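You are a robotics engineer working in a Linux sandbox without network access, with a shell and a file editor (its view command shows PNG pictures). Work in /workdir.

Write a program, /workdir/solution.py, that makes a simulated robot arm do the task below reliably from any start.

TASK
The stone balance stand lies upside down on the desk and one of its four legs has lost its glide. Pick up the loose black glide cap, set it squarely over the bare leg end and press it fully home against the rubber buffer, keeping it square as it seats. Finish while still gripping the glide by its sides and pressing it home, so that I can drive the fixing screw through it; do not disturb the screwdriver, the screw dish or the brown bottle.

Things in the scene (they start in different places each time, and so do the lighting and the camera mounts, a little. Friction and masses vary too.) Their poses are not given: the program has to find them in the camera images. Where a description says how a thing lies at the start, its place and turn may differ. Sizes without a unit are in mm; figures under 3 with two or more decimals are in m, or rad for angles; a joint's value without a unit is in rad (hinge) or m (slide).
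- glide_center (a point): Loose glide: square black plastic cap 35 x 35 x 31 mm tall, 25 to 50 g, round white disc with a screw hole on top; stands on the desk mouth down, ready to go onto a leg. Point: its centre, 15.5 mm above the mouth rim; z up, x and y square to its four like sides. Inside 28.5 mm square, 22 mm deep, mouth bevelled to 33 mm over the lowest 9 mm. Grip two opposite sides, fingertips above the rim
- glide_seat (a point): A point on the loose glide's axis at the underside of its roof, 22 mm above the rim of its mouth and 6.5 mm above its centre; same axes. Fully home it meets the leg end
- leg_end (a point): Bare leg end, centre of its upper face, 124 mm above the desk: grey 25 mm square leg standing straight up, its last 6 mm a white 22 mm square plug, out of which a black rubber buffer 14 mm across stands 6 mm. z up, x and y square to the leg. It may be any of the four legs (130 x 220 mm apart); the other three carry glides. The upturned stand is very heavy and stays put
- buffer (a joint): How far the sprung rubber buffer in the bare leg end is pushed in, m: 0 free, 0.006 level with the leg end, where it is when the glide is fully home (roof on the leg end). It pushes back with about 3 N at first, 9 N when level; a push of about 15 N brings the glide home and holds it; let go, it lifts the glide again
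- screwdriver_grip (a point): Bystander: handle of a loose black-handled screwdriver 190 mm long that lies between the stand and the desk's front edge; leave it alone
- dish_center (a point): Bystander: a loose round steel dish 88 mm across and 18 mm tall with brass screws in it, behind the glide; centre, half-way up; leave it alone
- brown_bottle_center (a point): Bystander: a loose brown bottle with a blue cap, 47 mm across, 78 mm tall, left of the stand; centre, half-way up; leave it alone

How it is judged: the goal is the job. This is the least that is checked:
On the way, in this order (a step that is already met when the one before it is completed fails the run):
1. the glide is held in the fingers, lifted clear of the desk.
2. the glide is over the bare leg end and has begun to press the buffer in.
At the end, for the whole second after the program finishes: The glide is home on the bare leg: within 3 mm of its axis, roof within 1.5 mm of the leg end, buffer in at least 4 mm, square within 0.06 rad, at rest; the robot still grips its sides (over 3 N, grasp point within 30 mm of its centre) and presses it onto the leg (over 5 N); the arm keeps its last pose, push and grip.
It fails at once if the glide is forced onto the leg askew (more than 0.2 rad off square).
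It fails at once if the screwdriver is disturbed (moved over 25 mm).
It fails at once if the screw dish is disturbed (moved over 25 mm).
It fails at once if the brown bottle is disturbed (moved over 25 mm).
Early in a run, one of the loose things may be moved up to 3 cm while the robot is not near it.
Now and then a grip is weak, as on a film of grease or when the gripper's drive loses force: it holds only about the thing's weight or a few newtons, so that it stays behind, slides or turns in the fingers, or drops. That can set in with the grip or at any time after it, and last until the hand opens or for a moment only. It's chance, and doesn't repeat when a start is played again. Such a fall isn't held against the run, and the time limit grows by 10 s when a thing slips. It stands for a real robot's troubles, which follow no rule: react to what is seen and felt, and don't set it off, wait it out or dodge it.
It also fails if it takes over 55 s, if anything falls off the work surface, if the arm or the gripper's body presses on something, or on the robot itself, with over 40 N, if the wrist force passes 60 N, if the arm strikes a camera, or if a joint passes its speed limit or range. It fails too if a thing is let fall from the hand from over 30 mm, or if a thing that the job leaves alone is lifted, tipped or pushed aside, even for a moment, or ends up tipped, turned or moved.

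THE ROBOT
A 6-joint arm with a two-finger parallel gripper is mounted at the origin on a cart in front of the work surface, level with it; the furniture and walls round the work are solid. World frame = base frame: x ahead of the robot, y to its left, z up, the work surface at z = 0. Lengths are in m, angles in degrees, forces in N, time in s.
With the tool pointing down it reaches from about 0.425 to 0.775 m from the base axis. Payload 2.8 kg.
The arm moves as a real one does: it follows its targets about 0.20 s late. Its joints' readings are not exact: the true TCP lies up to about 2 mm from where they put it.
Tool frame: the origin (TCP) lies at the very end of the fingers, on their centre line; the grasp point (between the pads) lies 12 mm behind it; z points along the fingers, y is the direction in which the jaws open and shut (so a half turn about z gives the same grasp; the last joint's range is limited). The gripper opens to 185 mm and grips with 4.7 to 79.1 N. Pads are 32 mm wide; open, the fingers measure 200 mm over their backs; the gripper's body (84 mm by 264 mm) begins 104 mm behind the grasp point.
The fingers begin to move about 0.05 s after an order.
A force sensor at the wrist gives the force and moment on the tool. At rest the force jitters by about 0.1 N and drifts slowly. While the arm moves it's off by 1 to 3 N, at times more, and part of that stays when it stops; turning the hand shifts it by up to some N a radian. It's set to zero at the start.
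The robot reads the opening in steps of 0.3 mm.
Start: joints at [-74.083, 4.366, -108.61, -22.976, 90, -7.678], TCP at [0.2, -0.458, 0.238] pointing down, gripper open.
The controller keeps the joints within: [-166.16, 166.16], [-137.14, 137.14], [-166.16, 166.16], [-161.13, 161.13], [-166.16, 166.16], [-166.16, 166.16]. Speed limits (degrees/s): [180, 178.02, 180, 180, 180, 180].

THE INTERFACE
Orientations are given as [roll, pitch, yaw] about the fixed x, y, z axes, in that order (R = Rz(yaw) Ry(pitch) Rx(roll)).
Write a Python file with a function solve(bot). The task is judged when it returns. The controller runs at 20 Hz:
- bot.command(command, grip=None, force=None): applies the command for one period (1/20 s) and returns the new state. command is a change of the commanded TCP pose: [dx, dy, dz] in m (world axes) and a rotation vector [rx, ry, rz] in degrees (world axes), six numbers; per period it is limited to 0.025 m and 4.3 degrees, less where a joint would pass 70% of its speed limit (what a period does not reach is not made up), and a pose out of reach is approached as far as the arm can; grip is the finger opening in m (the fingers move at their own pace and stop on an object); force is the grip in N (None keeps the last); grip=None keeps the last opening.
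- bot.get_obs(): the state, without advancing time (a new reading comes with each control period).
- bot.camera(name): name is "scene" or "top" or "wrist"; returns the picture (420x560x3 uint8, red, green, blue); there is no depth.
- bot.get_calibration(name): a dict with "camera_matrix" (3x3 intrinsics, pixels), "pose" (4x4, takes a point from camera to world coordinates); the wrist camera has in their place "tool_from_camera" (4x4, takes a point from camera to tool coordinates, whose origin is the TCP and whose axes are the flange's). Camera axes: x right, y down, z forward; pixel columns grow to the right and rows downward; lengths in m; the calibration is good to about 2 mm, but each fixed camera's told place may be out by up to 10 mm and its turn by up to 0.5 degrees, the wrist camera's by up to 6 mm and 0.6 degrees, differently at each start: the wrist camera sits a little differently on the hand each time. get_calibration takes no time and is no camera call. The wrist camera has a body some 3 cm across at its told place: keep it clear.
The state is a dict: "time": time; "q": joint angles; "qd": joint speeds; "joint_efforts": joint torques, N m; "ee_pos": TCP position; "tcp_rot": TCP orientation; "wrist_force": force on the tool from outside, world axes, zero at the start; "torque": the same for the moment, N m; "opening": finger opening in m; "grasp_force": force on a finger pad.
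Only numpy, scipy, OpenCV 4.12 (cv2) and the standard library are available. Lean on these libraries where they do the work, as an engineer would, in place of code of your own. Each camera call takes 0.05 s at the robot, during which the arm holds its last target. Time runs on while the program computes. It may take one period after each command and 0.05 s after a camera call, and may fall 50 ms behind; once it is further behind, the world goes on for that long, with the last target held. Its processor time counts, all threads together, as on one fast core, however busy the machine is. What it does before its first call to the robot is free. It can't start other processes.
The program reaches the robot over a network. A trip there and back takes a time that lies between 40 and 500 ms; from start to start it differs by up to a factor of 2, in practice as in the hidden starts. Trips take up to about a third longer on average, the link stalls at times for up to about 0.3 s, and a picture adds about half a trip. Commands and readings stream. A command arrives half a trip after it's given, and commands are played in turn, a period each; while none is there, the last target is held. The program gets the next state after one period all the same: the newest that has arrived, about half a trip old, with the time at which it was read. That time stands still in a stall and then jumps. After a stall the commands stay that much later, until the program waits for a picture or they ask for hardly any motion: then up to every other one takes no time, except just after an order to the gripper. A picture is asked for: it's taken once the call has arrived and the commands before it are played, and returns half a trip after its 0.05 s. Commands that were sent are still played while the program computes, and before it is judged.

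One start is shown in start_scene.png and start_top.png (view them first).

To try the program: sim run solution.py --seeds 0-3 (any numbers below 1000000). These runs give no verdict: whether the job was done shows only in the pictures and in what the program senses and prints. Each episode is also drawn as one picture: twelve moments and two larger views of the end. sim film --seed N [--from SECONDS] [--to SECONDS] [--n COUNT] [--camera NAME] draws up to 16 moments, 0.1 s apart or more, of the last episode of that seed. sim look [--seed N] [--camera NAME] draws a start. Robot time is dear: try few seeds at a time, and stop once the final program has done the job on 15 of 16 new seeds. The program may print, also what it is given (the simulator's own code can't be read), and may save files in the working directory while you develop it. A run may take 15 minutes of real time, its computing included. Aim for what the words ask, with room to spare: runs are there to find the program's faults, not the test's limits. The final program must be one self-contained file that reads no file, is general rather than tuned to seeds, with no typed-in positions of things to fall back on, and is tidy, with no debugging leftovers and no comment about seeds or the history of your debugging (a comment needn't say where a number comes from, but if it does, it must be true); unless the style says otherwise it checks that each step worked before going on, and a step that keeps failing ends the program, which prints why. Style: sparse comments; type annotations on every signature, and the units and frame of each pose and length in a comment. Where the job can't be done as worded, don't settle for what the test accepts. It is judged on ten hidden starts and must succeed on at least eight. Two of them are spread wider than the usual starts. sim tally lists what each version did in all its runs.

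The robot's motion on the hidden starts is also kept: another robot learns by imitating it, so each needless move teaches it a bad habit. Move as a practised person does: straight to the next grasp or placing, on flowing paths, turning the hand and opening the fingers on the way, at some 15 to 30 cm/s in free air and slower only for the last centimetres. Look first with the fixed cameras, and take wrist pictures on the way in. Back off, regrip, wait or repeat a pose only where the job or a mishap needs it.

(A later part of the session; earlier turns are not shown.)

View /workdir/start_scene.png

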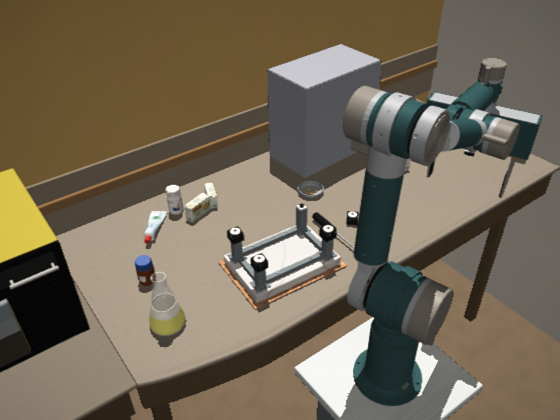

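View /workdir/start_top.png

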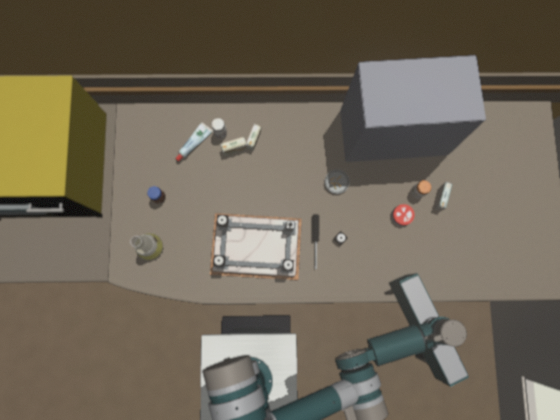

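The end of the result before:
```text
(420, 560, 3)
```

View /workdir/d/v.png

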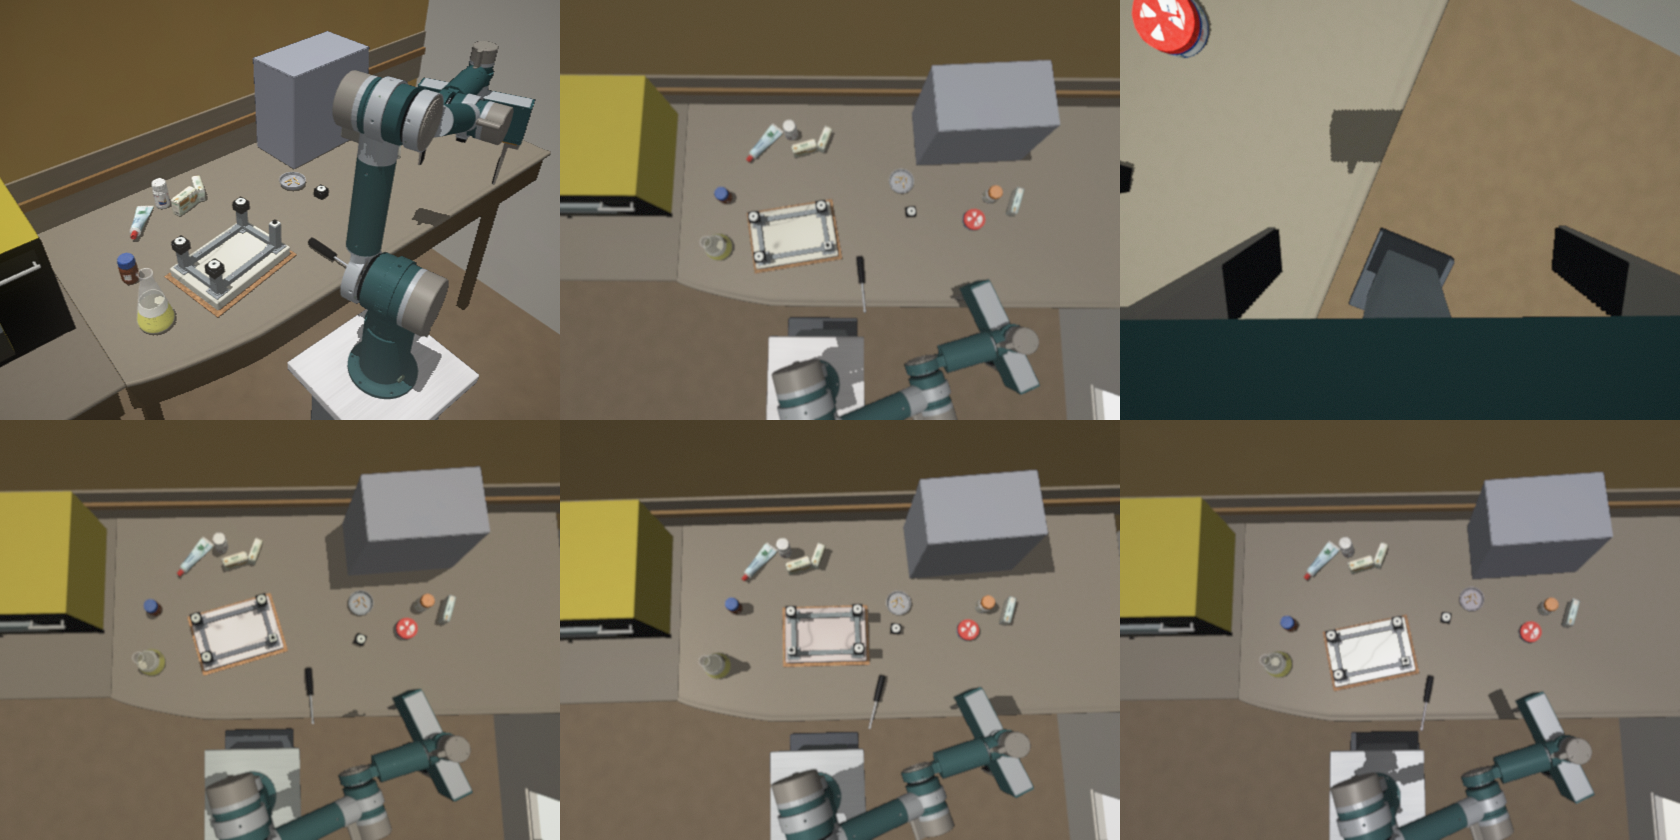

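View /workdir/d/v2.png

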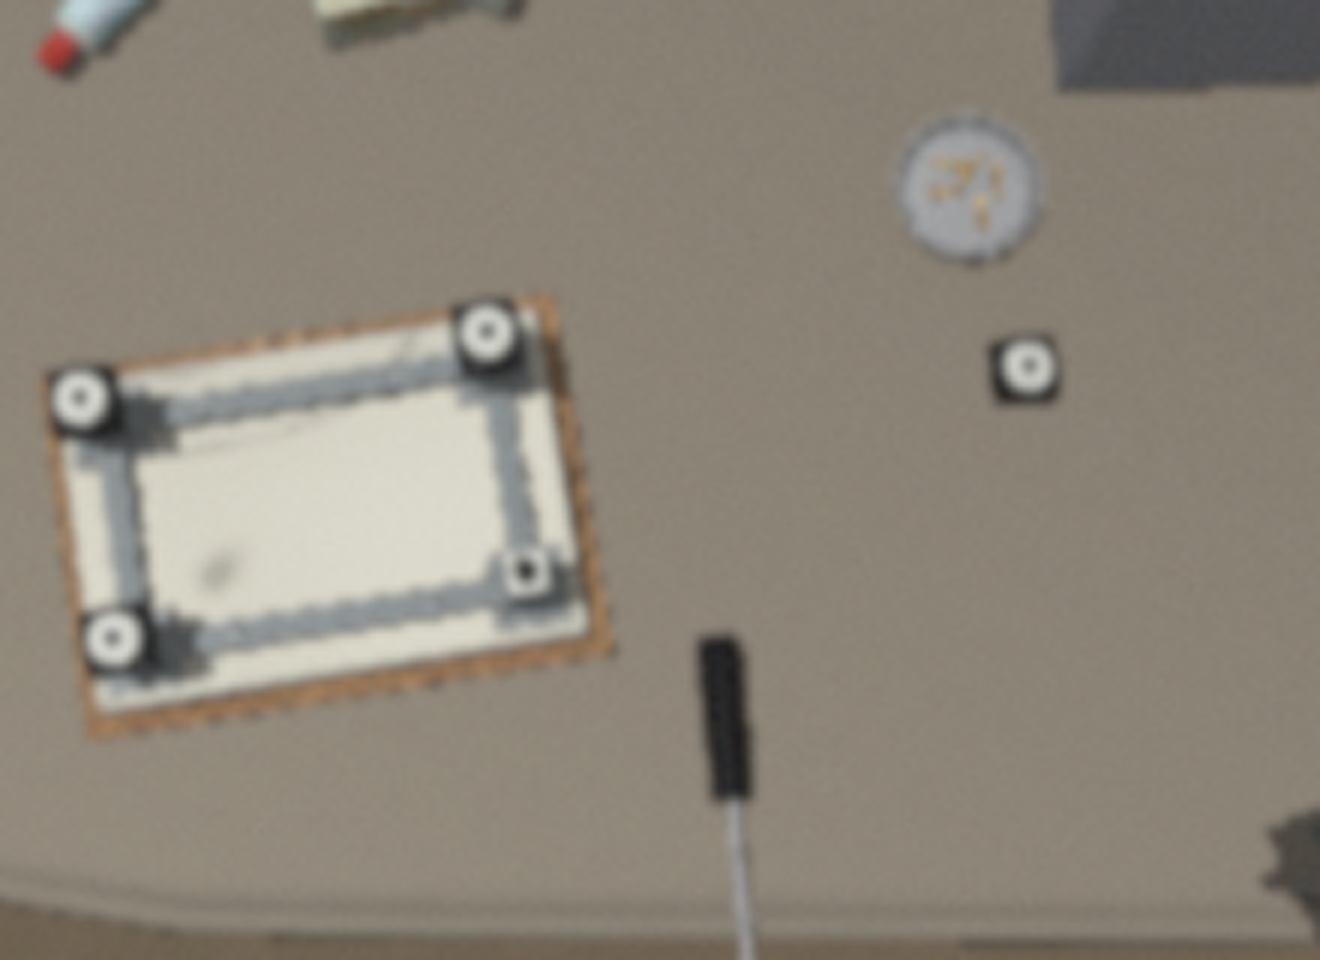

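```bash
cd /workdir; mkdir -p d/top; for s in $(seq 1 40); do sim look --seed $s --camera top >/dev/null; cp pics/look_$s.png d/top/$s.png; rm pics/look_$s.png; done; python3 -c "
import cv2,numpy as np
ims=[cv2.imread(f'd/top/{s}.png')[60:330,120:500] for s in range(1,26)]
cv2.imwrite('d/v.png',np.vstack([np.hstack(ims[i*5:i*5+5]) for i in range(5)]))"; sim tally
```

View /workdir/d/v.png

```text
version 1, probe0.py: 1 runs, on seeds 0; peak wrist force 0 N, highest fall 0 mm, largest shift of a thing to be left alone 0 mm
The program as it stands hasn't run.
```

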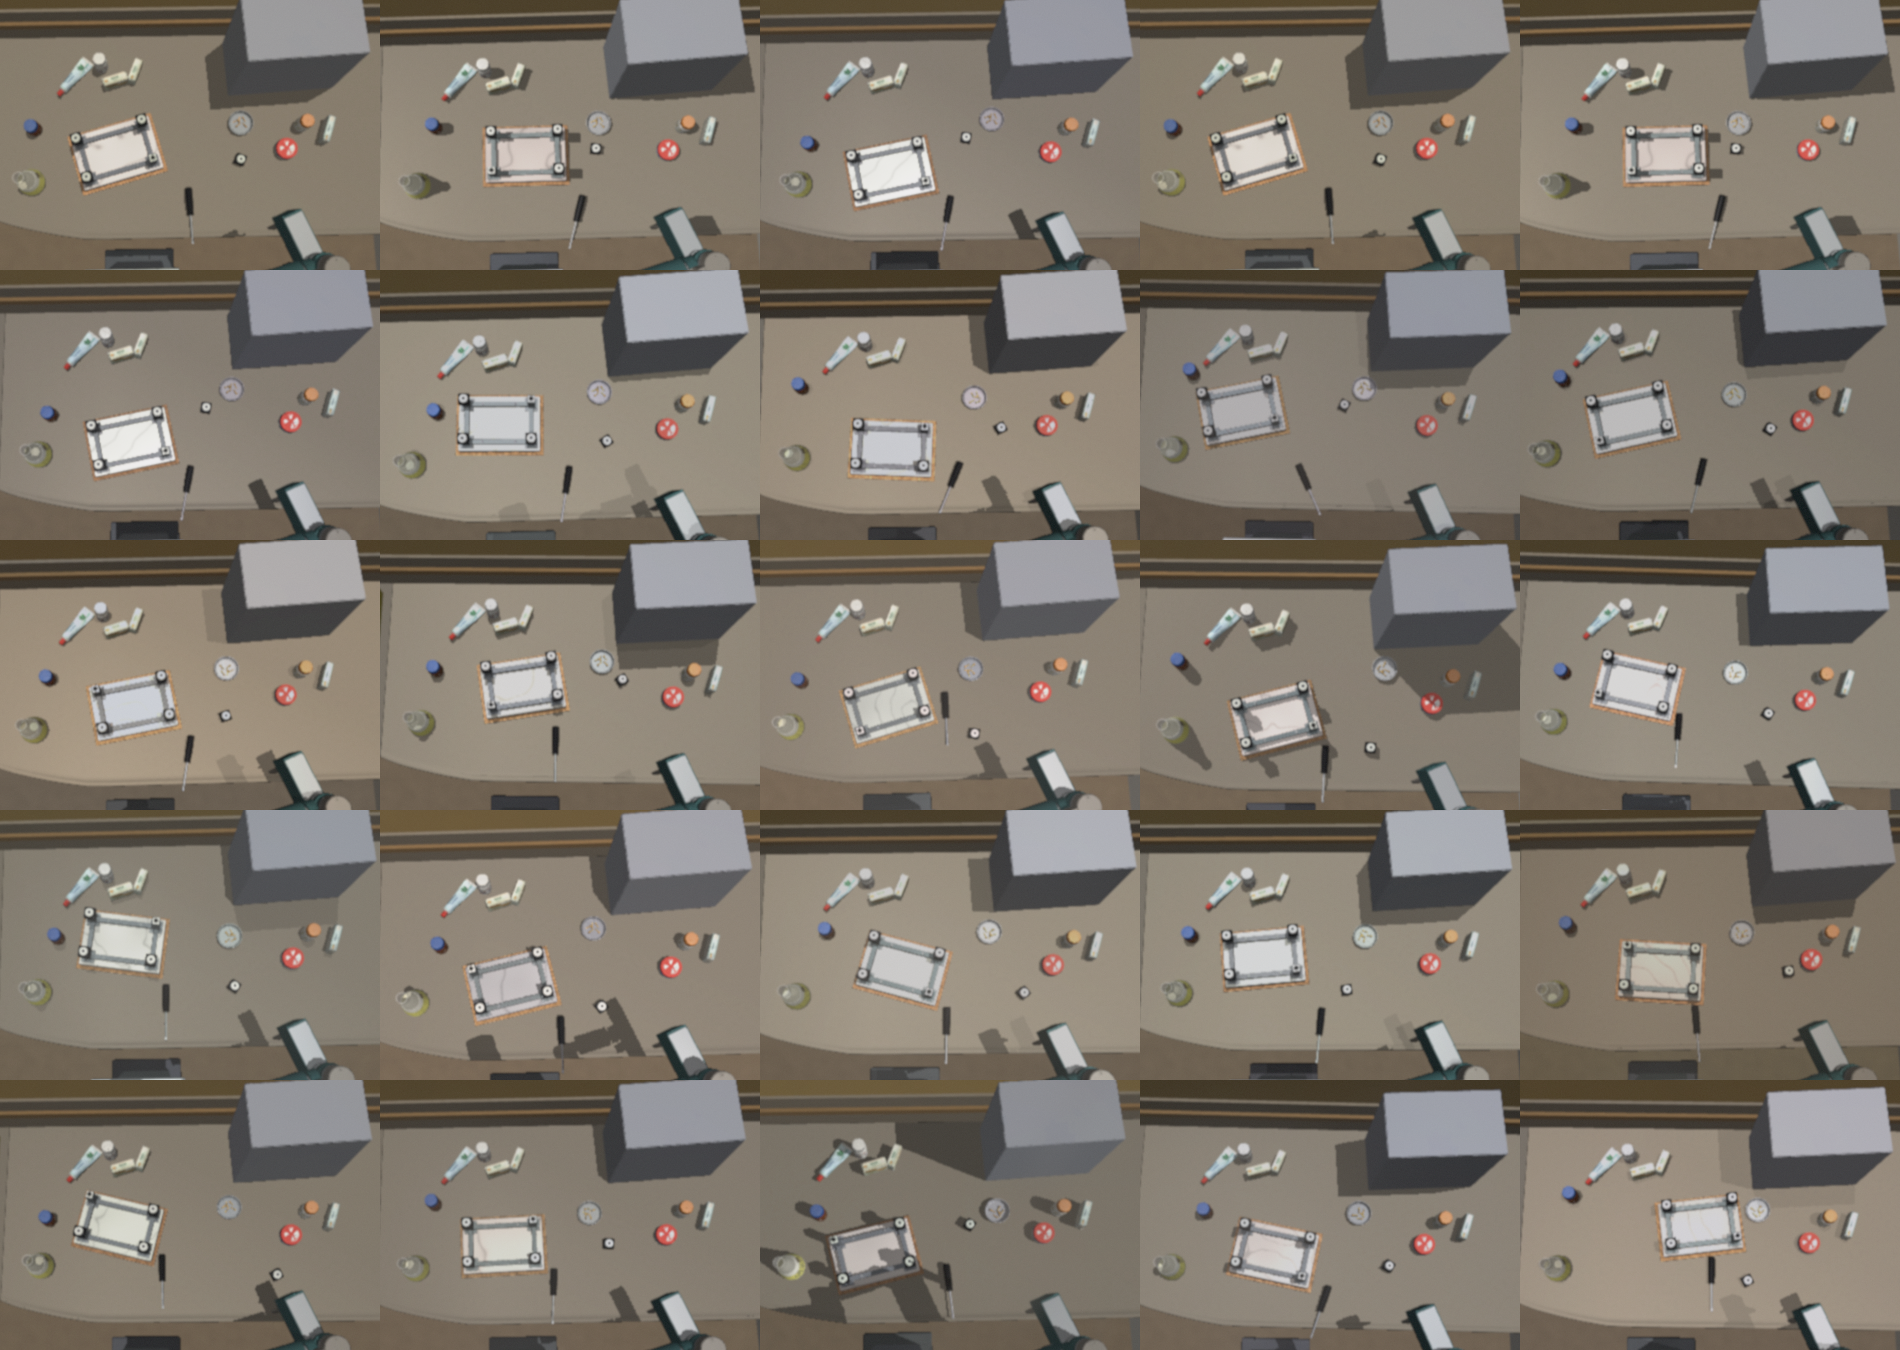

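```bash
cd /workdir; ls pics; cat > probe1.py <<'E'
import numpy as np, cv2, pickle
from scipy.spatial.transform import Rotation as R
def solve(bot):
    log=[];pics=[]
    o=bot.get_obs()
    c=bot.get_calibration('top'); cw=bot.get_calibration('wrist')
    def bp(u,v,z):
        d=c['pose'][:3,:3]@np.linalg.solve(c['camera_matrix'],[u,v,1]); p=c['pose'][:3,3]
        return p+d*(z-p[2])/d[2]
    px=lambda u,v:(180+(u+.5)/6-.5,150+(v+.5)/6-.5)
    g=bp(*px(1028,366),.031); leg=bp(*px(526,571),.127); l2=bp(*px(486,331),.133);l3=bp(*px(113,638),.133)
    yaw=np.degrees(np.arctan2(*(l3-leg)[1::-1]))-90
    print(g,leg,l2,l3,yaw)
    S=dict(p=o['ee_pos'].copy(),r=R.from_euler('xyz',o['tcp_rot'],degrees=True))
    def step(p,r,**k):
        o=bot.command(np.r_[p-S['p'],(r*S['r'].inv()).as_rotvec(degrees=True)],**k);S['p']=p;S['r']=r
        log.append((p,r.as_rotvec(),k,o));return o
    def mv(p,y,T,hold=8,**k):
        p=np.array(p);r=R.from_euler('xyz',[180,0,y],degrees=True);p0,r0=S['p'],S['r'];n=int(T*20);w=(r*r0.inv()).as_rotvec()
        for i in range(1,n+1):
            s=i/n;s=s**3*(10-15*s+6*s*s);step(p0+(p-p0)*s,R.from_rotvec(w*s)*r0,**k)
        for i in range(hold):step(p,r,**k)
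    def pic(n='wrist'):
        a=bot.get_obs();im=bot.camera(n);pics.append((n,im,a,bot.get_obs(),len(log)))
    mv([g[0],g[1],.16],3,2.2,grip=.07);pic()
    mv([g[0],g[1],.08],3,.8);pic()
    mv([g[0],g[1],.045],3,.6);pic()
    mv([g[0],g[1],.011],3,.8);pic()
    mv([g[0],g[1],.011],3,.5,hold=10,grip=0.0,force=40);pic()
    mv([g[0],g[1],.2],3,1.2);pic()
    mv([leg[0],leg[1],.2],yaw,1.5);pic()
    mv([leg[0]-.03,leg[1],.16],yaw,.8);pic()
    mv([leg[0],leg[1],.16],yaw,.8);pic();pic('top');pic('scene')
    pickle.dump((log,pics,cw,g,leg),open('d/p1.pkl','wb'))
E
sim run probe1.py --seeds 0; python3 -c "
import cv2,pickle,numpy as np
np.set_printoptions(precision=4,suppress=True,linewidth=200)
log,pics,cw,g,leg=pickle.load(open('d/p1.pkl','rb'))
ims=[p[1][...,::-1] for p in pics[:9]]
cv2.imwrite('d/v.png',np.vstack([np.hstack(ims[i*3:i*3+3]) for i in range(3)]))
for p in pics: print(p[2]['time'],p[3]['time'],p[4],p[2]['ee_pos'],p[3]['ee_pos'])
for i,(p,r,k,o) in enumerate(log[:210]): print(i,round(o['time'],3),p,o['ee_pos'],o['wrist_force'].round(1),round(o['opening'],4),round(o['grasp_force'],1))
"
```

View /workdir/d/v.png

```text
look_41.png
look_42.png
look_43.png
seed 0: ran (17.33 s)
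  peaks (forces smoothed over 0.04 s; joint_speed as a share of its limit): {'wrist_N': 1.63, 'joint_speed': 0.3}
  printed:
    [ 0.58037203 -0.32325877  0.031     ] [ 0.45207918 -0.03644122  0.127     ] [ 0.58081561 -0.01471028  0.133     ] [0.41603579 0.18096449 0.133     ] 9.413364929351204
seed 0 drawn, picture: /workdir/pics/film_2_0.png
1 run
2.525 2.8083 52 [ 0.5798 -0.3241  0.161 ] [ 0.5803 -0.3239  0.1609]
4.0083 4.2917 76 [ 0.5808 -0.3239  0.0822] [ 0.5807 -0.3239  0.0814]
5.2917 5.575 96 [ 0.5805 -0.3236  0.0463] [ 0.5806 -0.3238  0.0461]
6.775 7.0583 120 [ 0.5806 -0.3238  0.0123] [ 0.5806 -0.3238  0.012 ]
8.0583 8.35 140 [ 0.5806 -0.3237  0.0118] [ 0.5806 -0.3237  0.0118]
9.95 10.2417 172 [ 0.5799 -0.3232  0.198 ] [ 0.5803 -0.3235  0.2001]
12.1417 12.425 210 [ 0.4529 -0.0379  0.2008] [ 0.4523 -0.037   0.2007]
13.625 13.9167 234 [ 0.4231 -0.0364  0.1627] [ 0.4224 -0.0369  0.1611]
15.1167 15.4 258 [ 0.452  -0.0369  0.1609] [ 0.4522 -0.0369  0.1609]
15.4 15.675 258 [ 0.4522 -0.0369  0.1609] [ 0.4522 -0.037   0.1608]
15.675 15.9583 258 [ 0.4522 -0.037   0.1608] [ 0.4522 -0.037   0.1608]
0 0.0 [ 0.2001 -0.4577  0.2377] [ 0.2    -0.4577  0.2377] [0. 0. 0.] 0.1847 0.0
1 0.025 [ 0.2003 -0.4576  0.2377] [ 0.2    -0.4577  0.2377] [ 0. -0.  0.] 0.1847 0.0
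2 0.075 [ 0.2011 -0.4574  0.2375] [ 0.2    -0.4577  0.2377] [-0.   0.  -0.1] 0.1847 0.0
3 0.125 [ 0.2025 -0.4569  0.2372] [ 0.2    -0.4577  0.2377] [ 0. -0.  0.] 0.1847 0.0
4 0.175 [ 0.2047 -0.4561  0.2368] [ 0.2    -0.4577  0.2377] [0.  0.1 0. ] 0.1806 0.0
5 0.225 [ 0.2078 -0.455   0.2361] [ 0.2    -0.4577  0.2377] [ 0.1  0.1 -0.1] 0.1728 0.0
6 0.275 [ 0.2119 -0.4535  0.2353] [ 0.2    -0.4577  0.2377] [0. 0. 0.] 0.1641 0.0
7 0.325 [ 0.2171 -0.4517  0.2342] [ 0.2    -0.4577  0.2377] [-0.   0.1  0. ] 0.1551 0.0
8 0.375 [ 0.2234 -0.4495  0.233 ] [ 0.2002 -0.4576  0.2377] [-0.6  0.1  0.3] 0.1457 0.0
9 0.425 [ 0.2308 -0.4468  0.2314] [ 0.2012 -0.4572  0.2377] [-0.8 -0.3  0.3] 0.1363 0.0
10 0.475 [ 0.2394 -0.4438  0.2297] [ 0.203  -0.4567  0.2379] [-0.5 -0.2 -0.6] 0.127 0.0
11 0.525 [ 0.249  -0.4404  0.2277] [ 0.2057 -0.4562  0.2384] [-0.8 -0.1 -0.8] 0.1176 0.0
12 0.575 [ 0.2598 -0.4366  0.2255] [ 0.2094 -0.4555  0.2389] [-1.5  0.5 -0.3] 0.1083 0.0
13 0.625 [ 0.2715 -0.4325  0.2231] [ 0.2141 -0.4544  0.2388] [-1.5 -0.   0.3] 0.0989 0.0
14 0.675 [ 0.2842 -0.428   0.2205] [ 0.2198 -0.4526  0.2377] [-2.   0.1  0.7] 0.0892 0.0
15 0.725 [ 0.2977 -0.4232  0.2178] [ 0.2263 -0.4501  0.2358] [-1.9 -0.9  0.1] 0.0799 0.0
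16 0.775 [ 0.3119 -0.4182  0.2149] [ 0.2339 -0.4472  0.2335] [-2.2  0.1  0.5] 0.0736 0.0
17 0.825 [ 0.3268 -0.4129  0.2118] [ 0.2425 -0.444   0.2313] [-2.2 -0.4  0. ] 0.0711 0.0
18 0.875 [ 0.3422 -0.4075  0.2087] [ 0.2521 -0.4405  0.2291] [-1.7 -0.4 -0.2] 0.0705 0.0
19 0.925 [ 0.358  -0.4019  0.2055] [ 0.2626 -0.4364  0.2265] [-1.9 -0.6 -0.5] 0.0702 0.0
20 0.975 [ 0.374  -0.3962  0.2022] [ 0.2738 -0.4316  0.223 ] [-2.8 -0.6  0.1] 0.0702 0.0
21 1.025 [ 0.3902 -0.3905  0.1989] [ 0.2857 -0.4262  0.2193] [-0.9  0.9 -0.4] 0.0699 0.0
22 1.075 [ 0.4064 -0.3848  0.1956] [ 0.2987 -0.4212  0.2159] [-2.5  1.1 -0.1] 0.0699 0.0
23 1.125 [ 0.4224 -0.3791  0.1923] [ 0.3126 -0.4163  0.213 ] [-2.6  0.5 -0. ] 0.0699 0.0
24 1.175 [ 0.4382 -0.3735  0.1891] [ 0.3271 -0.4113  0.2102] [-2.5 -0.8  0.1] 0.0699 0.0
25 1.225 [ 0.4536 -0.3681  0.1859] [ 0.3422 -0.4061  0.2073] [-2.5 -0.   0. ] 0.0699 0.0
26 1.275 [ 0.4685 -0.3628  0.1829] [ 0.3576 -0.4008  0.2041] [-3.6 -0.3  0. ] 0.0699 0.0
27 1.325 [ 0.4827 -0.3578  0.18  ] [ 0.3732 -0.3952  0.2009] [-4.  -0.1 -0.3] 0.0699 0.0
28 1.375 [ 0.4962 -0.353   0.1772] [ 0.389  -0.3896  0.1977] [-3.5  0.9 -0.9] 0.0699 0.0
29 1.425 [ 0.5089 -0.3485  0.1746] [ 0.4048 -0.384   0.1944] [-3.4 -0.8 -1.4] 0.0699 0.0
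30 1.475 [ 0.5206 -0.3444  0.1722] [ 0.4205 -0.3785  0.1911] [-3.6 -0.3  0.3] 0.0699 0.0
31 1.525 [ 0.5313 -0.3406  0.17  ] [ 0.4359 -0.373   0.1879] [-4.4 -0.   0.2] 0.0699 0.0
32 1.575 [ 0.541  -0.3372  0.168 ] [ 0.4509 -0.3676  0.1848] [-4.4 -0.4 -0.2] 0.0699 0.0
33 1.625 [ 0.5496 -0.3342  0.1663] [ 0.4656 -0.3625  0.1819] [-4.  -0.1  0.8] 0.0699 0.0
34 1.675 [ 0.557  -0.3315  0.1648] [ 0.4798 -0.3577  0.1792] [-4.4 -1.5 -0.3] 0.0699 0.0
35 1.725 [ 0.5633 -0.3293  0.1635] [ 0.4936 -0.3534  0.177 ] [-3.9 -0.4 -0.6] 0.0699 0.0
36 1.775 [ 0.5685 -0.3275  0.1624] [ 0.5065 -0.3493  0.1748] [-4.6 -0.5 -0.2] 0.0699 0.0
37 1.825 [ 0.5726 -0.326   0.1616] [ 0.5181 -0.3451  0.1724] [-4.5 -1.2  0.1] 0.0699 0.0
38 1.875 [ 0.5757 -0.3249  0.161 ] [ 0.5286 -0.3412  0.1702] [-4.3 -1.7 -0.1] 0.0699 0.0
39 1.925 [ 0.5779 -0.3241  0.1605] [ 0.5382 -0.3377  0.1681] [-3.8 -1.3 -0.2] 0.0699 0.0
40 1.975 [ 0.5793 -0.3236  0.1602] [ 0.5467 -0.3345  0.1663] [-4.8 -2.3 -0.2] 0.0699 0.0
41 2.025 [ 0.58   -0.3234  0.1601] [ 0.5541 -0.3318  0.1647] [-4.4 -1.7 -0.5] 0.0699 0.0
42 2.075 [ 0.5803 -0.3233  0.16  ] [ 0.5604 -0.3295  0.1634] [-4.8 -2.  -0.3] 0.0699 0.0
43 2.125 [ 0.5804 -0.3233  0.16  ] [ 0.5656 -0.3275  0.1623] [-5.5 -1.8 -0.3] 0.0699 0.0
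44 2.175 [ 0.5804 -0.3233  0.16  ] [ 0.5699 -0.3262  0.1616] [-5.6 -2.  -0.3] 0.0699 0.0
45 2.225 [ 0.5804 -0.3233  0.16  ] [ 0.5732 -0.3253  0.1612] [-5.5 -2.3 -0. ] 0.0699 0.0
46 2.275 [ 0.5804 -0.3233  0.16  ] [ 0.5757 -0.3248  0.1611] [-5.1 -2.   0.1] 0.0699 0.0
47 2.325 [ 0.5804 -0.3233  0.16  ] [ 0.5774 -0.3245  0.161 ] [-5.3 -2.1 -0. ] 0.0699 0.0
48 2.375 [ 0.5804 -0.3233  0.16  ] [ 0.5784 -0.3243  0.161 ] [-5.7 -2.5 -0.2] 0.0699 0.0
49 2.425 [ 0.5804 -0.3233  0.16  ] [ 0.5791 -0.3242  0.161 ] [-5.6 -2.3 -0.3] 0.0699 0.0
50 2.475 [ 0.5804 -0.3233  0.16  ] [ 0.5795 -0.3241  0.161 ] [-5.7 -2.4 -0.3] 0.0699 0.0
51 2.525 [ 0.5804 -0.3233  0.16  ] [ 0.5798 -0.3241  0.161 ] [-5.8 -2.5 -0.1] 0.0699 0.0
52 2.858 [ 0.5804 -0.3233  0.1598] [ 0.5804 -0.3239  0.1609] [-5.7 -2.5 -0.1] 0.0699 0.0
53 2.908 [ 0.5804 -0.3233  0.1587] [ 0.5804 -0.3238  0.1608] [-5.6 -2.6 -0.1] 0.0699 0.0
54 2.958 [ 0.5804 -0.3233  0.1561] [ 0.5805 -0.3238  0.1608] [-5.6 -2.4 -0.1] 0.0699 0.0
55 3.008 [ 0.5804 -0.3233  0.1517] [ 0.5804 -0.3238  0.1608] [-5.6 -2.5 -0. ] 0.0699 0.0
56 3.058 [ 0.5804 -0.3233  0.1456] [ 0.5805 -0.3238  0.1608] [-5.7 -2.5 -0.1] 0.0699 0.0
57 3.108 [ 0.5804 -0.3233  0.138 ] [ 0.5805 -0.3237  0.1607] [-5.5 -2.2  0. ] 0.0699 0.0
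58 3.158 [ 0.5804 -0.3233  0.1293] [ 0.5804 -0.3237  0.1603] [-5.8 -2.5 -0. ] 0.0699 0.0
59 3.208 [ 0.5804 -0.3233  0.12  ] [ 0.5805 -0.3238  0.1596] [-6.3 -2.2 -0.8] 0.0699 0.0
60 3.258 [ 0.5804 -0.3233  0.1107] [ 0.5817 -0.3246  0.1589] [-5.2 -2.5  1.2] 0.0699 0.0
61 3.308 [ 0.5804 -0.3233  0.102 ] [ 0.5825 -0.3251  0.1564] [-5.  -3.   1.2] 0.0699 0.0
62 3.358 [ 0.5804 -0.3233  0.0944] [ 0.5825 -0.3251  0.1517] [-5.6 -3.1  0.9] 0.0699 0.0
63 3.408 [ 0.5804 -0.3233  0.0883] [ 0.5821 -0.3248  0.145 ] [-6.3 -2.6  0.8] 0.0699 0.0
64 3.458 [ 0.5804 -0.3233  0.0839] [ 0.5819 -0.3247  0.1375] [-5.7 -2.2  0.6] 0.0699 0.0
65 3.508 [ 0.5804 -0.3233  0.0813] [ 0.5817 -0.3246  0.1293] [-5.2 -2.2 -0.3] 0.0699 0.0
66 3.558 [ 0.5804 -0.3233  0.0802] [ 0.5816 -0.3245  0.1207] [-5.2 -3.3 -0.3] 0.0699 0.0
67 3.608 [ 0.5804 -0.3233  0.08  ] [ 0.5814 -0.3243  0.1122] [-5.7 -2.1 -1.3] 0.0699 0.0
68 3.658 [ 0.5804 -0.3233  0.08  ] [ 0.5811 -0.3241  0.1041] [-6.  -2.7 -1. ] 0.0699 0.0
69 3.708 [ 0.5804 -0.3233  0.08  ] [ 0.5808 -0.3239  0.097 ] [-5.7 -2.9 -0.8] 0.0699 0.0
70 3.758 [ 0.5804 -0.3233  0.08  ] [ 0.5806 -0.3237  0.0912] [-5.4 -2.5 -0.7] 0.0699 0.0
71 3.808 [ 0.5804 -0.3233  0.08  ] [ 0.5804 -0.3236  0.087 ] [-5.5 -2.6 -1.2] 0.0699 0.0
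72 3.858 [ 0.5804 -0.3233  0.08  ] [ 0.5804 -0.3236  0.0844] [-5.6 -2.4 -0.8] 0.0699 0.0
73 3.908 [ 0.5804 -0.3233  0.08  ] [ 0.5805 -0.3237  0.083 ] [-5.5 -2.3 -0.7] 0.0699 0.0
74 3.958 [ 0.5804 -0.3233  0.08  ] [ 0.5807 -0.3238  0.0824] [-5.7 -2.3 -0.2] 0.0699 0.0
75 4.008 [ 0.5804 -0.3233  0.08  ] [ 0.5808 -0.3239  0.0822] [-5.7 -2.1 -0.1] 0.0699 0.0
76 4.342 [ 0.5804 -0.3233  0.0798] [ 0.5807 -0.3238  0.0812] [-5.7 -2.4 -0.1] 0.0699 0.0
77 4.392 [ 0.5804 -0.3233  0.0788] [ 0.5807 -0.3238  0.0811] [-5.7 -2.4 -0.1] 0.0699 0.0
78 4.442 [ 0.5804 -0.3233  0.0764] [ 0.5806 -0.3238  0.081 ] [-5.5 -2.4 -0.1] 0.0699 0.0
79 4.492 [ 0.5804 -0.3233  0.0727] [ 0.5806 -0.3238  0.0809] [-5.7 -2.3 -0.2] 0.0699 0.0
80 4.542 [ 0.5804 -0.3233  0.0679] [ 0.5806 -0.3238  0.0809] [-5.7 -2.4 -0.1] 0.0699 0.0
81 4.592 [ 0.5804 -0.3233  0.0625] [ 0.5806 -0.3238  0.0808] [-5.5 -2.3 -0.1] 0.0699 0.0
82 4.642 [ 0.5804 -0.3233  0.0571] [ 0.5807 -0.3239  0.0805] [-5.5 -2.5  0.3] 0.0699 0.0
83 4.692 [ 0.5804 -0.3233  0.0523] [ 0.5809 -0.324   0.0796] [-5.8 -2.7  0.7] 0.0699 0.0
84 4.742 [ 0.5804 -0.3233  0.0486] [ 0.581  -0.3241  0.0779] [-5.6 -2.7  0.8] 0.0699 0.0
85 4.792 [ 0.5804 -0.3233  0.0462] [ 0.5811 -0.3241  0.075 ] [-5.7 -2.6  0.5] 0.0699 0.0
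86 4.842 [ 0.5804 -0.3233  0.0452] [ 0.5809 -0.324   0.0711] [-5.7 -2.5  0.5] 0.0699 0.0
87 4.892 [ 0.5804 -0.3233  0.045 ] [ 0.5807 -0.3239  0.0666] [-5.5 -2.5  0.4] 0.0699 0.0
88 4.942 [ 0.5804 -0.3233  0.045 ] [ 0.5805 -0.3237  0.0618] [-5.2 -2.3  0.4] 0.0699 0.0
89 4.992 [ 0.5804 -0.3233  0.045 ] [ 0.5802 -0.3235  0.057 ] [-5.  -2.5 -0.2] 0.0699 0.0
90 5.042 [ 0.5804 -0.3233  0.045 ] [ 0.58   -0.3233  0.0529] [-5.7 -2.8 -0.8] 0.0699 0.0
91 5.092 [ 0.5804 -0.3233  0.045 ] [ 0.5799 -0.3232  0.0497] [-5.9 -2.3 -1.1] 0.0699 0.0
92 5.142 [ 0.5804 -0.3233  0.045 ] [ 0.5799 -0.3232  0.0477] [-6.2 -2.6 -1.3] 0.0699 0.0
93 5.192 [ 0.5804 -0.3233  0.045 ] [ 0.58   -0.3233  0.0467] [-5.8 -2.8 -0.4] 0.0699 0.0
94 5.242 [ 0.5804 -0.3233  0.045 ] [ 0.5802 -0.3235  0.0463] [-5.6 -2.6 -0. ] 0.0699 0.0
95 5.292 [ 0.5804 -0.3233  0.045 ] [ 0.5805 -0.3236  0.0463] [-5.6 -2.5  0.1] 0.0699 0.0
96 5.625 [ 0.5804 -0.3233  0.0449] [ 0.5806 -0.3238  0.046 ] [-5.7 -2.3  0. ] 0.0699 0.0
97 5.675 [ 0.5804 -0.3233  0.0445] [ 0.5806 -0.3238  0.046 ] [-5.4 -2.4  0.1] 0.0699 0.0
98 5.725 [ 0.5804 -0.3233  0.0433] [ 0.5806 -0.3237  0.0459] [-5.5 -2.5  0.1] 0.0699 0.0
99 5.775 [ 0.5804 -0.3233  0.0415] [ 0.5806 -0.3238  0.0459] [-5.6 -2.4  0.2] 0.0699 0.0
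100 5.825 [ 0.5804 -0.3233  0.0389] [ 0.5806 -0.3237  0.0459] [-5.6 -2.5 -0. ] 0.0699 0.0
101 5.875 [ 0.5804 -0.3233  0.0356] [ 0.5806 -0.3237  0.0458] [-5.6 -2.5  0.1] 0.0699 0.0
102 5.925 [ 0.5804 -0.3233  0.0319] [ 0.5806 -0.3238  0.0457] [-5.5 -2.4  0.3] 0.0699 0.0
103 5.975 [ 0.5804 -0.3233  0.028 ] [ 0.5807 -0.3238  0.0453] [-5.6 -2.5  0.4] 0.0699 0.0
104 6.025 [ 0.5804 -0.3233  0.0241] [ 0.5808 -0.3239  0.0446] [-5.6 -2.2  0.6] 0.0699 0.0
105 6.075 [ 0.5804 -0.3233  0.0204] [ 0.5808 -0.3239  0.0433] [-5.6 -2.2  0.6] 0.0699 0.0
106 6.125 [ 0.5804 -0.3233  0.0171] [ 0.5808 -0.3239  0.0412] [-5.7 -2.3  0.5] 0.0699 0.0
107 6.175 [ 0.5804 -0.3233  0.0145] [ 0.5808 -0.3239  0.0386] [-5.9 -2.5  0.9] 0.0699 0.0
108 6.225 [ 0.5804 -0.3233  0.0127] [ 0.5807 -0.3238  0.0353] [-6.  -3.   0.3] 0.0699 0.0
109 6.275 [ 0.5804 -0.3233  0.0115] [ 0.5806 -0.3238  0.0317] [-6.1 -2.4  0.2] 0.0699 0.0
110 6.325 [ 0.5804 -0.3233  0.0111] [ 0.5804 -0.3237  0.0279] [-6.  -2.7  0.6] 0.0699 0.0
111 6.375 [ 0.5804 -0.3233  0.011 ] [ 0.5803 -0.3236  0.0242] [-5.4 -2.5 -0.3] 0.0699 0.0
112 6.425 [ 0.5804 -0.3233  0.011 ] [ 0.5802 -0.3235  0.0208] [-6.1 -2.5 -0.6] 0.0699 0.0
113 6.475 [ 0.5804 -0.3233  0.011 ] [ 0.5801 -0.3234  0.0178] [-5.9 -2.2 -0.2] 0.0699 0.0
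114 6.525 [ 0.5804 -0.3233  0.011 ] [ 0.5801 -0.3234  0.0155] [-5.9 -2.8 -0.5] 0.0699 0.0
115 6.575 [ 0.5804 -0.3233  0.011 ] [ 0.5801 -0.3234  0.0139] [-5.9 -2.5 -0.4] 0.0699 0.0
116 6.625 [ 0.5804 -0.3233  0.011 ] [ 0.5802 -0.3235  0.0129] [-5.9 -2.4 -0.2] 0.0699 0.0
117 6.675 [ 0.5804 -0.3233  0.011 ] [ 0.5803 -0.3236  0.0125] [-5.6 -2.3  0. ] 0.0699 0.0
118 6.725 [ 0.5804 -0.3233  0.011 ] [ 0.5805 -0.3237  0.0123] [-5.4 -2.4  0.1] 0.0699 0.0
119 6.775 [ 0.5804 -0.3233  0.011 ] [ 0.5806 -0.3238  0.0123] [-5.7 -2.4  0. ] 0.0699 0.0
120 7.108 [ 0.5804 -0.3233  0.011 ] [ 0.5806 -0.3237  0.0119] [-5.8 -2.2 -0. ] 0.0699 0.0
121 7.158 [ 0.5804 -0.3233  0.011 ] [ 0.5806 -0.3237  0.0119] [-5.7 -2.2  0.1] 0.0699 0.0
122 7.208 [ 0.5804 -0.3233  0.011 ] [ 0.5806 -0.3238  0.0119] [-5.8 -2.3  0. ] 0.0699 0.0
123 7.258 [ 0.5804 -0.3233  0.011 ] [ 0.5805 -0.3238  0.0119] [-5.8 -2.3  0. ] 0.0699 0.0
124 7.308 [ 0.5804 -0.3233  0.011 ] [ 0.5805 -0.3237  0.0118] [-5.6 -2.3 -0. ] 0.0671 0.0
125 7.358 [ 0.5804 -0.3233  0.011 ] [ 0.5805 -0.3237  0.0118] [-5.6 -2.4 -0.1] 0.0599 0.0
126 7.408 [ 0.5804 -0.3233  0.011 ] [ 0.5805 -0.3237  0.0118] [-5.8 -2.4  0.1] 0.0512 0.0
127 7.458 [ 0.5804 -0.3233  0.011 ] [ 0.5805 -0.3237  0.0118] [-5.8 -2.3  0.1] 0.0421 0.0
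128 7.508 [ 0.5804 -0.3233  0.011 ] [ 0.5805 -0.3237  0.0118] [-5.8 -2.2 -0. ] 0.0359 39.2
129 7.558 [ 0.5804 -0.3233  0.011 ] [ 0.5806 -0.3236  0.0118] [-5.6 -2.4  0.1] 0.0359 39.2
130 7.608 [ 0.5804 -0.3233  0.011 ] [ 0.5806 -0.3237  0.0118] [-5.6 -2.3  0.1] 0.0359 39.2
131 7.658 [ 0.5804 -0.3233  0.011 ] [ 0.5806 -0.3237  0.0118] [-5.6 -2.3  0.1] 0.0359 39.2
132 7.708 [ 0.5804 -0.3233  0.011 ] [ 0.5806 -0.3237  0.0118] [-5.7 -2.4  0.2] 0.0359 39.2
133 7.758 [ 0.5804 -0.3233  0.011 ] [ 0.5806 -0.3237  0.0118] [-5.6 -2.3  0.1] 0.0359 39.2
134 7.808 [ 0.5804 -0.3233  0.011 ] [ 0.5806 -0.3237  0.0118] [-5.6 -2.4  0.1] 0.0359 39.2
135 7.858 [ 0.5804 -0.3233  0.011 ] [ 0.5806 -0.3237  0.0118] [-5.7 -2.4  0.1] 0.0359 39.2
136 7.908 [ 0.5804 -0.3233  0.011 ] [ 0.5806 -0.3237  0.0118] [-5.7 -2.4  0.1] 0.0359 39.2
137 7.958 [ 0.5804 -0.3233  0.011 ] [ 0.5806 -0.3237  0.0118] [-5.7 -2.4  0.2] 0.0359 39.2
138 8.008 [ 0.5804 -0.3233  0.011 ] [ 0.5806 -0.3237  0.0118] [-5.7 -2.4  0.2] 0.0359 39.2
139 8.058 [ 0.5804 -0.3233  0.011 ] [ 0.5806 -0.3237  0.0118] [-5.6 -2.4  0. ] 0.0359 39.2
140 8.4 [ 0.5804 -0.3233  0.0111] [ 0.5806 -0.3237  0.0118] [-5.6 -2.5  0.1] 0.0359 39.2
141 8.45 [ 0.5804 -0.3233  0.012 ] [ 0.5806 -0.3237  0.0118] [-5.6 -2.3  0.3] 0.0359 39.2
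142 8.5 [ 0.5804 -0.3233  0.014 ] [ 0.5806 -0.3236  0.0118] [-5.5 -2.3  0.1] 0.0359 39.2
143 8.55 [ 0.5804 -0.3233  0.0177] [ 0.5806 -0.3236  0.0118] [-5.8 -2.3  0.1] 0.0359 39.2
144 8.6 [ 0.5804 -0.3233  0.0232] [ 0.5806 -0.3236  0.0118] [-5.7 -2.4  0.2] 0.0359 39.2
145 8.65 [ 0.5804 -0.3233  0.0306] [ 0.5806 -0.3237  0.0118] [-5.6 -2.4  0.1] 0.0359 39.2
146 8.7 [ 0.5804 -0.3233  0.0398] [ 0.5806 -0.3237  0.0118] [-5.6 -2.3  0.1] 0.0359 39.2
147 8.75 [ 0.5804 -0.3233  0.0507] [ 0.5806 -0.3236  0.0117] [-5.6 -2.4 -0.1] 0.0359 39.2
148 8.8 [ 0.5804 -0.3233  0.063 ] [ 0.5802 -0.3234  0.0121] [-5.2 -2.5 -1. ] 0.0359 39.2
149 8.85 [ 0.5804 -0.3233  0.0765] [ 0.5792 -0.3227  0.0135] [-5.9 -2.2 -1.9] 0.0359 39.2
150 8.9 [ 0.5804 -0.3233  0.0908] [ 0.5783 -0.3221  0.017 ] [-5.5 -2.9 -1.7] 0.0359 39.2
151 8.95 [ 0.5804 -0.3233  0.1055] [ 0.5775 -0.3215  0.0224] [-6.9 -2.7 -2.1] 0.0359 39.2
152 9.0 [ 0.5804 -0.3233  0.1202] [ 0.5772 -0.3214  0.03  ] [-6.  -2.9 -0.9] 0.0359 39.2
153 9.05 [ 0.5804 -0.3233  0.1345] [ 0.5774 -0.3215  0.0393] [-6.3 -3.  -0.9] 0.0359 39.2
154 9.1 [ 0.5804 -0.3233  0.148 ] [ 0.5777 -0.3217  0.05  ] [-6.2 -2.7 -1.1] 0.0359 39.2
155 9.15 [ 0.5804 -0.3233  0.1603] [ 0.578  -0.3218  0.062 ] [-5.1 -2.5 -0.6] 0.0359 39.2
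156 9.2 [ 0.5804 -0.3233  0.1712] [ 0.5783 -0.3221  0.0751] [-5.5 -3.1 -1.2] 0.0359 39.2
157 9.25 [ 0.5804 -0.3233  0.1804] [ 0.5786 -0.3223  0.0888] [-5.5 -2.5 -0.4] 0.0359 39.2
158 9.3 [ 0.5804 -0.3233  0.1878] [ 0.5789 -0.3225  0.1029] [-5.9 -2.8 -0.8] 0.0359 39.2
159 9.35 [ 0.5804 -0.3233  0.1933] [ 0.5793 -0.3227  0.1171] [-5.3 -2.5 -0.3] 0.0359 39.2
160 9.4 [ 0.5804 -0.3233  0.197 ] [ 0.5795 -0.3229  0.1308] [-6.5 -2.6  1.1] 0.0359 39.2
161 9.45 [ 0.5804 -0.3233  0.199 ] [ 0.5798 -0.3231  0.1439] [-5.4 -2.4  1. ] 0.0359 39.2
162 9.5 [ 0.5804 -0.3233  0.1999] [ 0.58   -0.3232  0.1558] [-6.1 -2.4  0.8] 0.0359 39.2
163 9.55 [ 0.5804 -0.3233  0.2   ] [ 0.5801 -0.3233  0.1664] [-5.3 -2.4  0.3] 0.0359 39.2
164 9.6 [ 0.5804 -0.3233  0.2   ] [ 0.5802 -0.3234  0.1754] [-4.7 -3.   1.7] 0.0359 39.2
165 9.65 [ 0.5804 -0.3233  0.2   ] [ 0.5802 -0.3233  0.1827] [-5.1 -3.1  1. ] 0.0359 39.2
166 9.7 [ 0.5804 -0.3233  0.2   ] [ 0.5801 -0.3234  0.1882] [-5.4 -2.3  0.6] 0.0359 39.2
167 9.75 [ 0.5804 -0.3233  0.2   ] [ 0.58   -0.3233  0.1921] [-5.8 -2.7  0.5] 0.0359 39.2
168 9.8 [ 0.5804 -0.3233  0.2   ] [ 0.58   -0.3233  0.1948] [-5.6 -2.3  0.4] 0.0359 39.2
169 9.85 [ 0.5804 -0.3233  0.2   ] [ 0.58   -0.3232  0.1964] [-5.5 -2.4  0.4] 0.0359 39.2
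170 9.9 [ 0.5804 -0.3233  0.2   ] [ 0.5799 -0.3232  0.1973] [-5.9 -2.3 -0.1] 0.0359 39.2
171 9.95 [ 0.5804 -0.3233  0.2   ] [ 0.5799 -0.3232  0.198 ] [-5.7 -2.4 -0.1] 0.0359 39.2
172 10.292 [ 0.5803 -0.3232  0.2   ] [ 0.5804 -0.3235  0.2002] [-5.6 -2.6 -0.3] 0.0359 39.2
173 10.342 [ 0.58   -0.3225  0.2   ] [ 0.5804 -0.3235  0.2004] [-5.6 -2.5 -0.4] 0.0359 39.2
174 10.392 [ 0.5793 -0.3208  0.2   ] [ 0.5805 -0.3236  0.2005] [-5.6 -2.4 -0.5] 0.0359 39.2
175 10.442 [ 0.5779 -0.3177  0.2   ] [ 0.5805 -0.3236  0.2006] [-5.6 -2.3 -0.2] 0.0359 39.2
176 10.492 [ 0.5758 -0.3131  0.2   ] [ 0.5805 -0.3236  0.2006] [-5.6 -2.5 -0.4] 0.0359 39.2
177 10.542 [ 0.5729 -0.3066  0.2   ] [ 0.5805 -0.3236  0.2006] [-5.5 -2.4 -0.4] 0.0359 39.2
178 10.592 [ 0.5692 -0.2984  0.2   ] [ 0.5805 -0.3236  0.2009] [-5.5 -2.4 -0.6] 0.0359 39.2
179 10.642 [ 0.5647 -0.2883  0.2   ] [ 0.5807 -0.3234  0.2019] [-5.2 -3.5 -0.6] 0.0359 39.2
180 10.692 [ 0.5595 -0.2765  0.2   ] [ 0.5804 -0.3223  0.2027] [-4.9 -3.3  0.6] 0.0359 39.2
181 10.742 [ 0.5534 -0.2631  0.2   ] [ 0.5793 -0.3199  0.2027] [-4.9 -3.8  0.3] 0.0359 39.2
182 10.792 [ 0.5468 -0.2482  0.2   ] [ 0.5775 -0.3161  0.2023] [-6.1 -4.2  0.1] 0.0359 39.2
183 10.842 [ 0.5396 -0.2322  0.2   ] [ 0.5749 -0.3107  0.2018] [-5.4 -3.9 -1.1] 0.0359 39.2
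184 10.892 [ 0.5321 -0.2153  0.2   ] [ 0.5719 -0.3038  0.2016] [-4.7 -4.  -0.4] 0.0359 39.2
185 10.942 [ 0.5242 -0.1977  0.2   ] [ 0.5683 -0.2954  0.2017] [-4.8 -4.1 -0.6] 0.0359 39.2
186 10.992 [ 0.5162 -0.1798  0.2   ] [ 0.564  -0.2854  0.2018] [-5.3 -3.7 -0.5] 0.0359 39.2
187 11.042 [ 0.5082 -0.162   0.2   ] [ 0.559  -0.2737  0.202 ] [-4.7 -4.1  0.1] 0.0359 39.2
188 11.092 [ 0.5004 -0.1444  0.2   ] [ 0.5533 -0.2605  0.2021] [-5.  -4.6 -0.4] 0.0359 39.2
189 11.142 [ 0.4928 -0.1275  0.2   ] [ 0.547  -0.246   0.2023] [-6.3 -3.4 -0. ] 0.0359 39.2
190 11.192 [ 0.4856 -0.1115  0.2   ] [ 0.5403 -0.2303  0.2025] [-6.4 -2.6 -0.8] 0.0359 39.2
191 11.242 [ 0.479  -0.0966  0.2   ] [ 0.5331 -0.2137  0.2026] [-5.6 -2.4 -0.2] 0.0359 39.2
192 11.292 [ 0.473  -0.0832  0.2   ] [ 0.5256 -0.1966  0.2027] [-6.3 -3.4 -0.1] 0.0359 39.2
193 11.342 [ 0.4677 -0.0714  0.2   ] [ 0.518  -0.1792  0.2028] [-6.  -2.7 -0.5] 0.0359 39.2
194 11.392 [ 0.4632 -0.0613  0.2   ] [ 0.5103 -0.1619  0.2029] [-5.9 -3.  -0.5] 0.0359 39.2
195 11.442 [ 0.4595 -0.0531  0.2   ] [ 0.5028 -0.1449  0.2029] [-5.9 -3.5 -1.8] 0.0359 39.2
196 11.492 [ 0.4566 -0.0466  0.2   ] [ 0.4954 -0.1285  0.2029] [-6.2 -1.8 -2.1] 0.0359 39.2
197 11.542 [ 0.4545 -0.042   0.2   ] [ 0.4885 -0.1131  0.2029] [-6.  -3.1 -1.4] 0.0359 39.2
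198 11.592 [ 0.4532 -0.0389  0.2   ] [ 0.4819 -0.0988  0.2029] [-6.7 -1.7 -0.1] 0.0359 39.2
199 11.642 [ 0.4524 -0.0372  0.2   ] [ 0.476  -0.086   0.2028] [-6.1 -2.7  1.2] 0.0359 39.2
200 11.692 [ 0.4521 -0.0365  0.2   ] [ 0.4707 -0.0746  0.2028] [-6.6 -2.9  0.6] 0.0359 39.2
201 11.742 [ 0.4521 -0.0364  0.2   ] [ 0.4662 -0.0649  0.2027] [-5.9 -3.3 -0.2] 0.0359 39.2
202 11.792 [ 0.4521 -0.0364  0.2   ] [ 0.4624 -0.0568  0.2026] [-6.7 -2.3 -0.2] 0.0359 39.2
203 11.842 [ 0.4521 -0.0364  0.2   ] [ 0.4595 -0.0505  0.2025] [-6.6 -2.5  0. ] 0.0359 39.2
204 11.892 [ 0.4521 -0.0364  0.2   ] [ 0.4571 -0.0458  0.2022] [-6.  -2.8 -0.6] 0.0359 39.2
205 11.942 [ 0.4521 -0.0364  0.2   ] [ 0.4555 -0.0425  0.2018] [-5.8 -2.3 -0.4] 0.0359 39.2
206 11.992 [ 0.4521 -0.0364  0.2   ] [ 0.4543 -0.0403  0.2014] [-6.1 -2.5 -0.3] 0.0359 39.2
207 12.042 [ 0.4521 -0.0364  0.2   ] [ 0.4536 -0.039   0.2012] [-6.1 -2.8 -0.4] 0.0359 39.2
208 12.092 [ 0.4521 -0.0364  0.2   ] [ 0.4531 -0.0383  0.2009] [-5.7 -2.7 -0.3] 0.0359 39.2
209 12.142 [ 0.4521 -0.0364  0.2   ] [ 0.4529 -0.0379  0.2008] [-5.8 -2.9 -0.4] 0.0359 39.2
```

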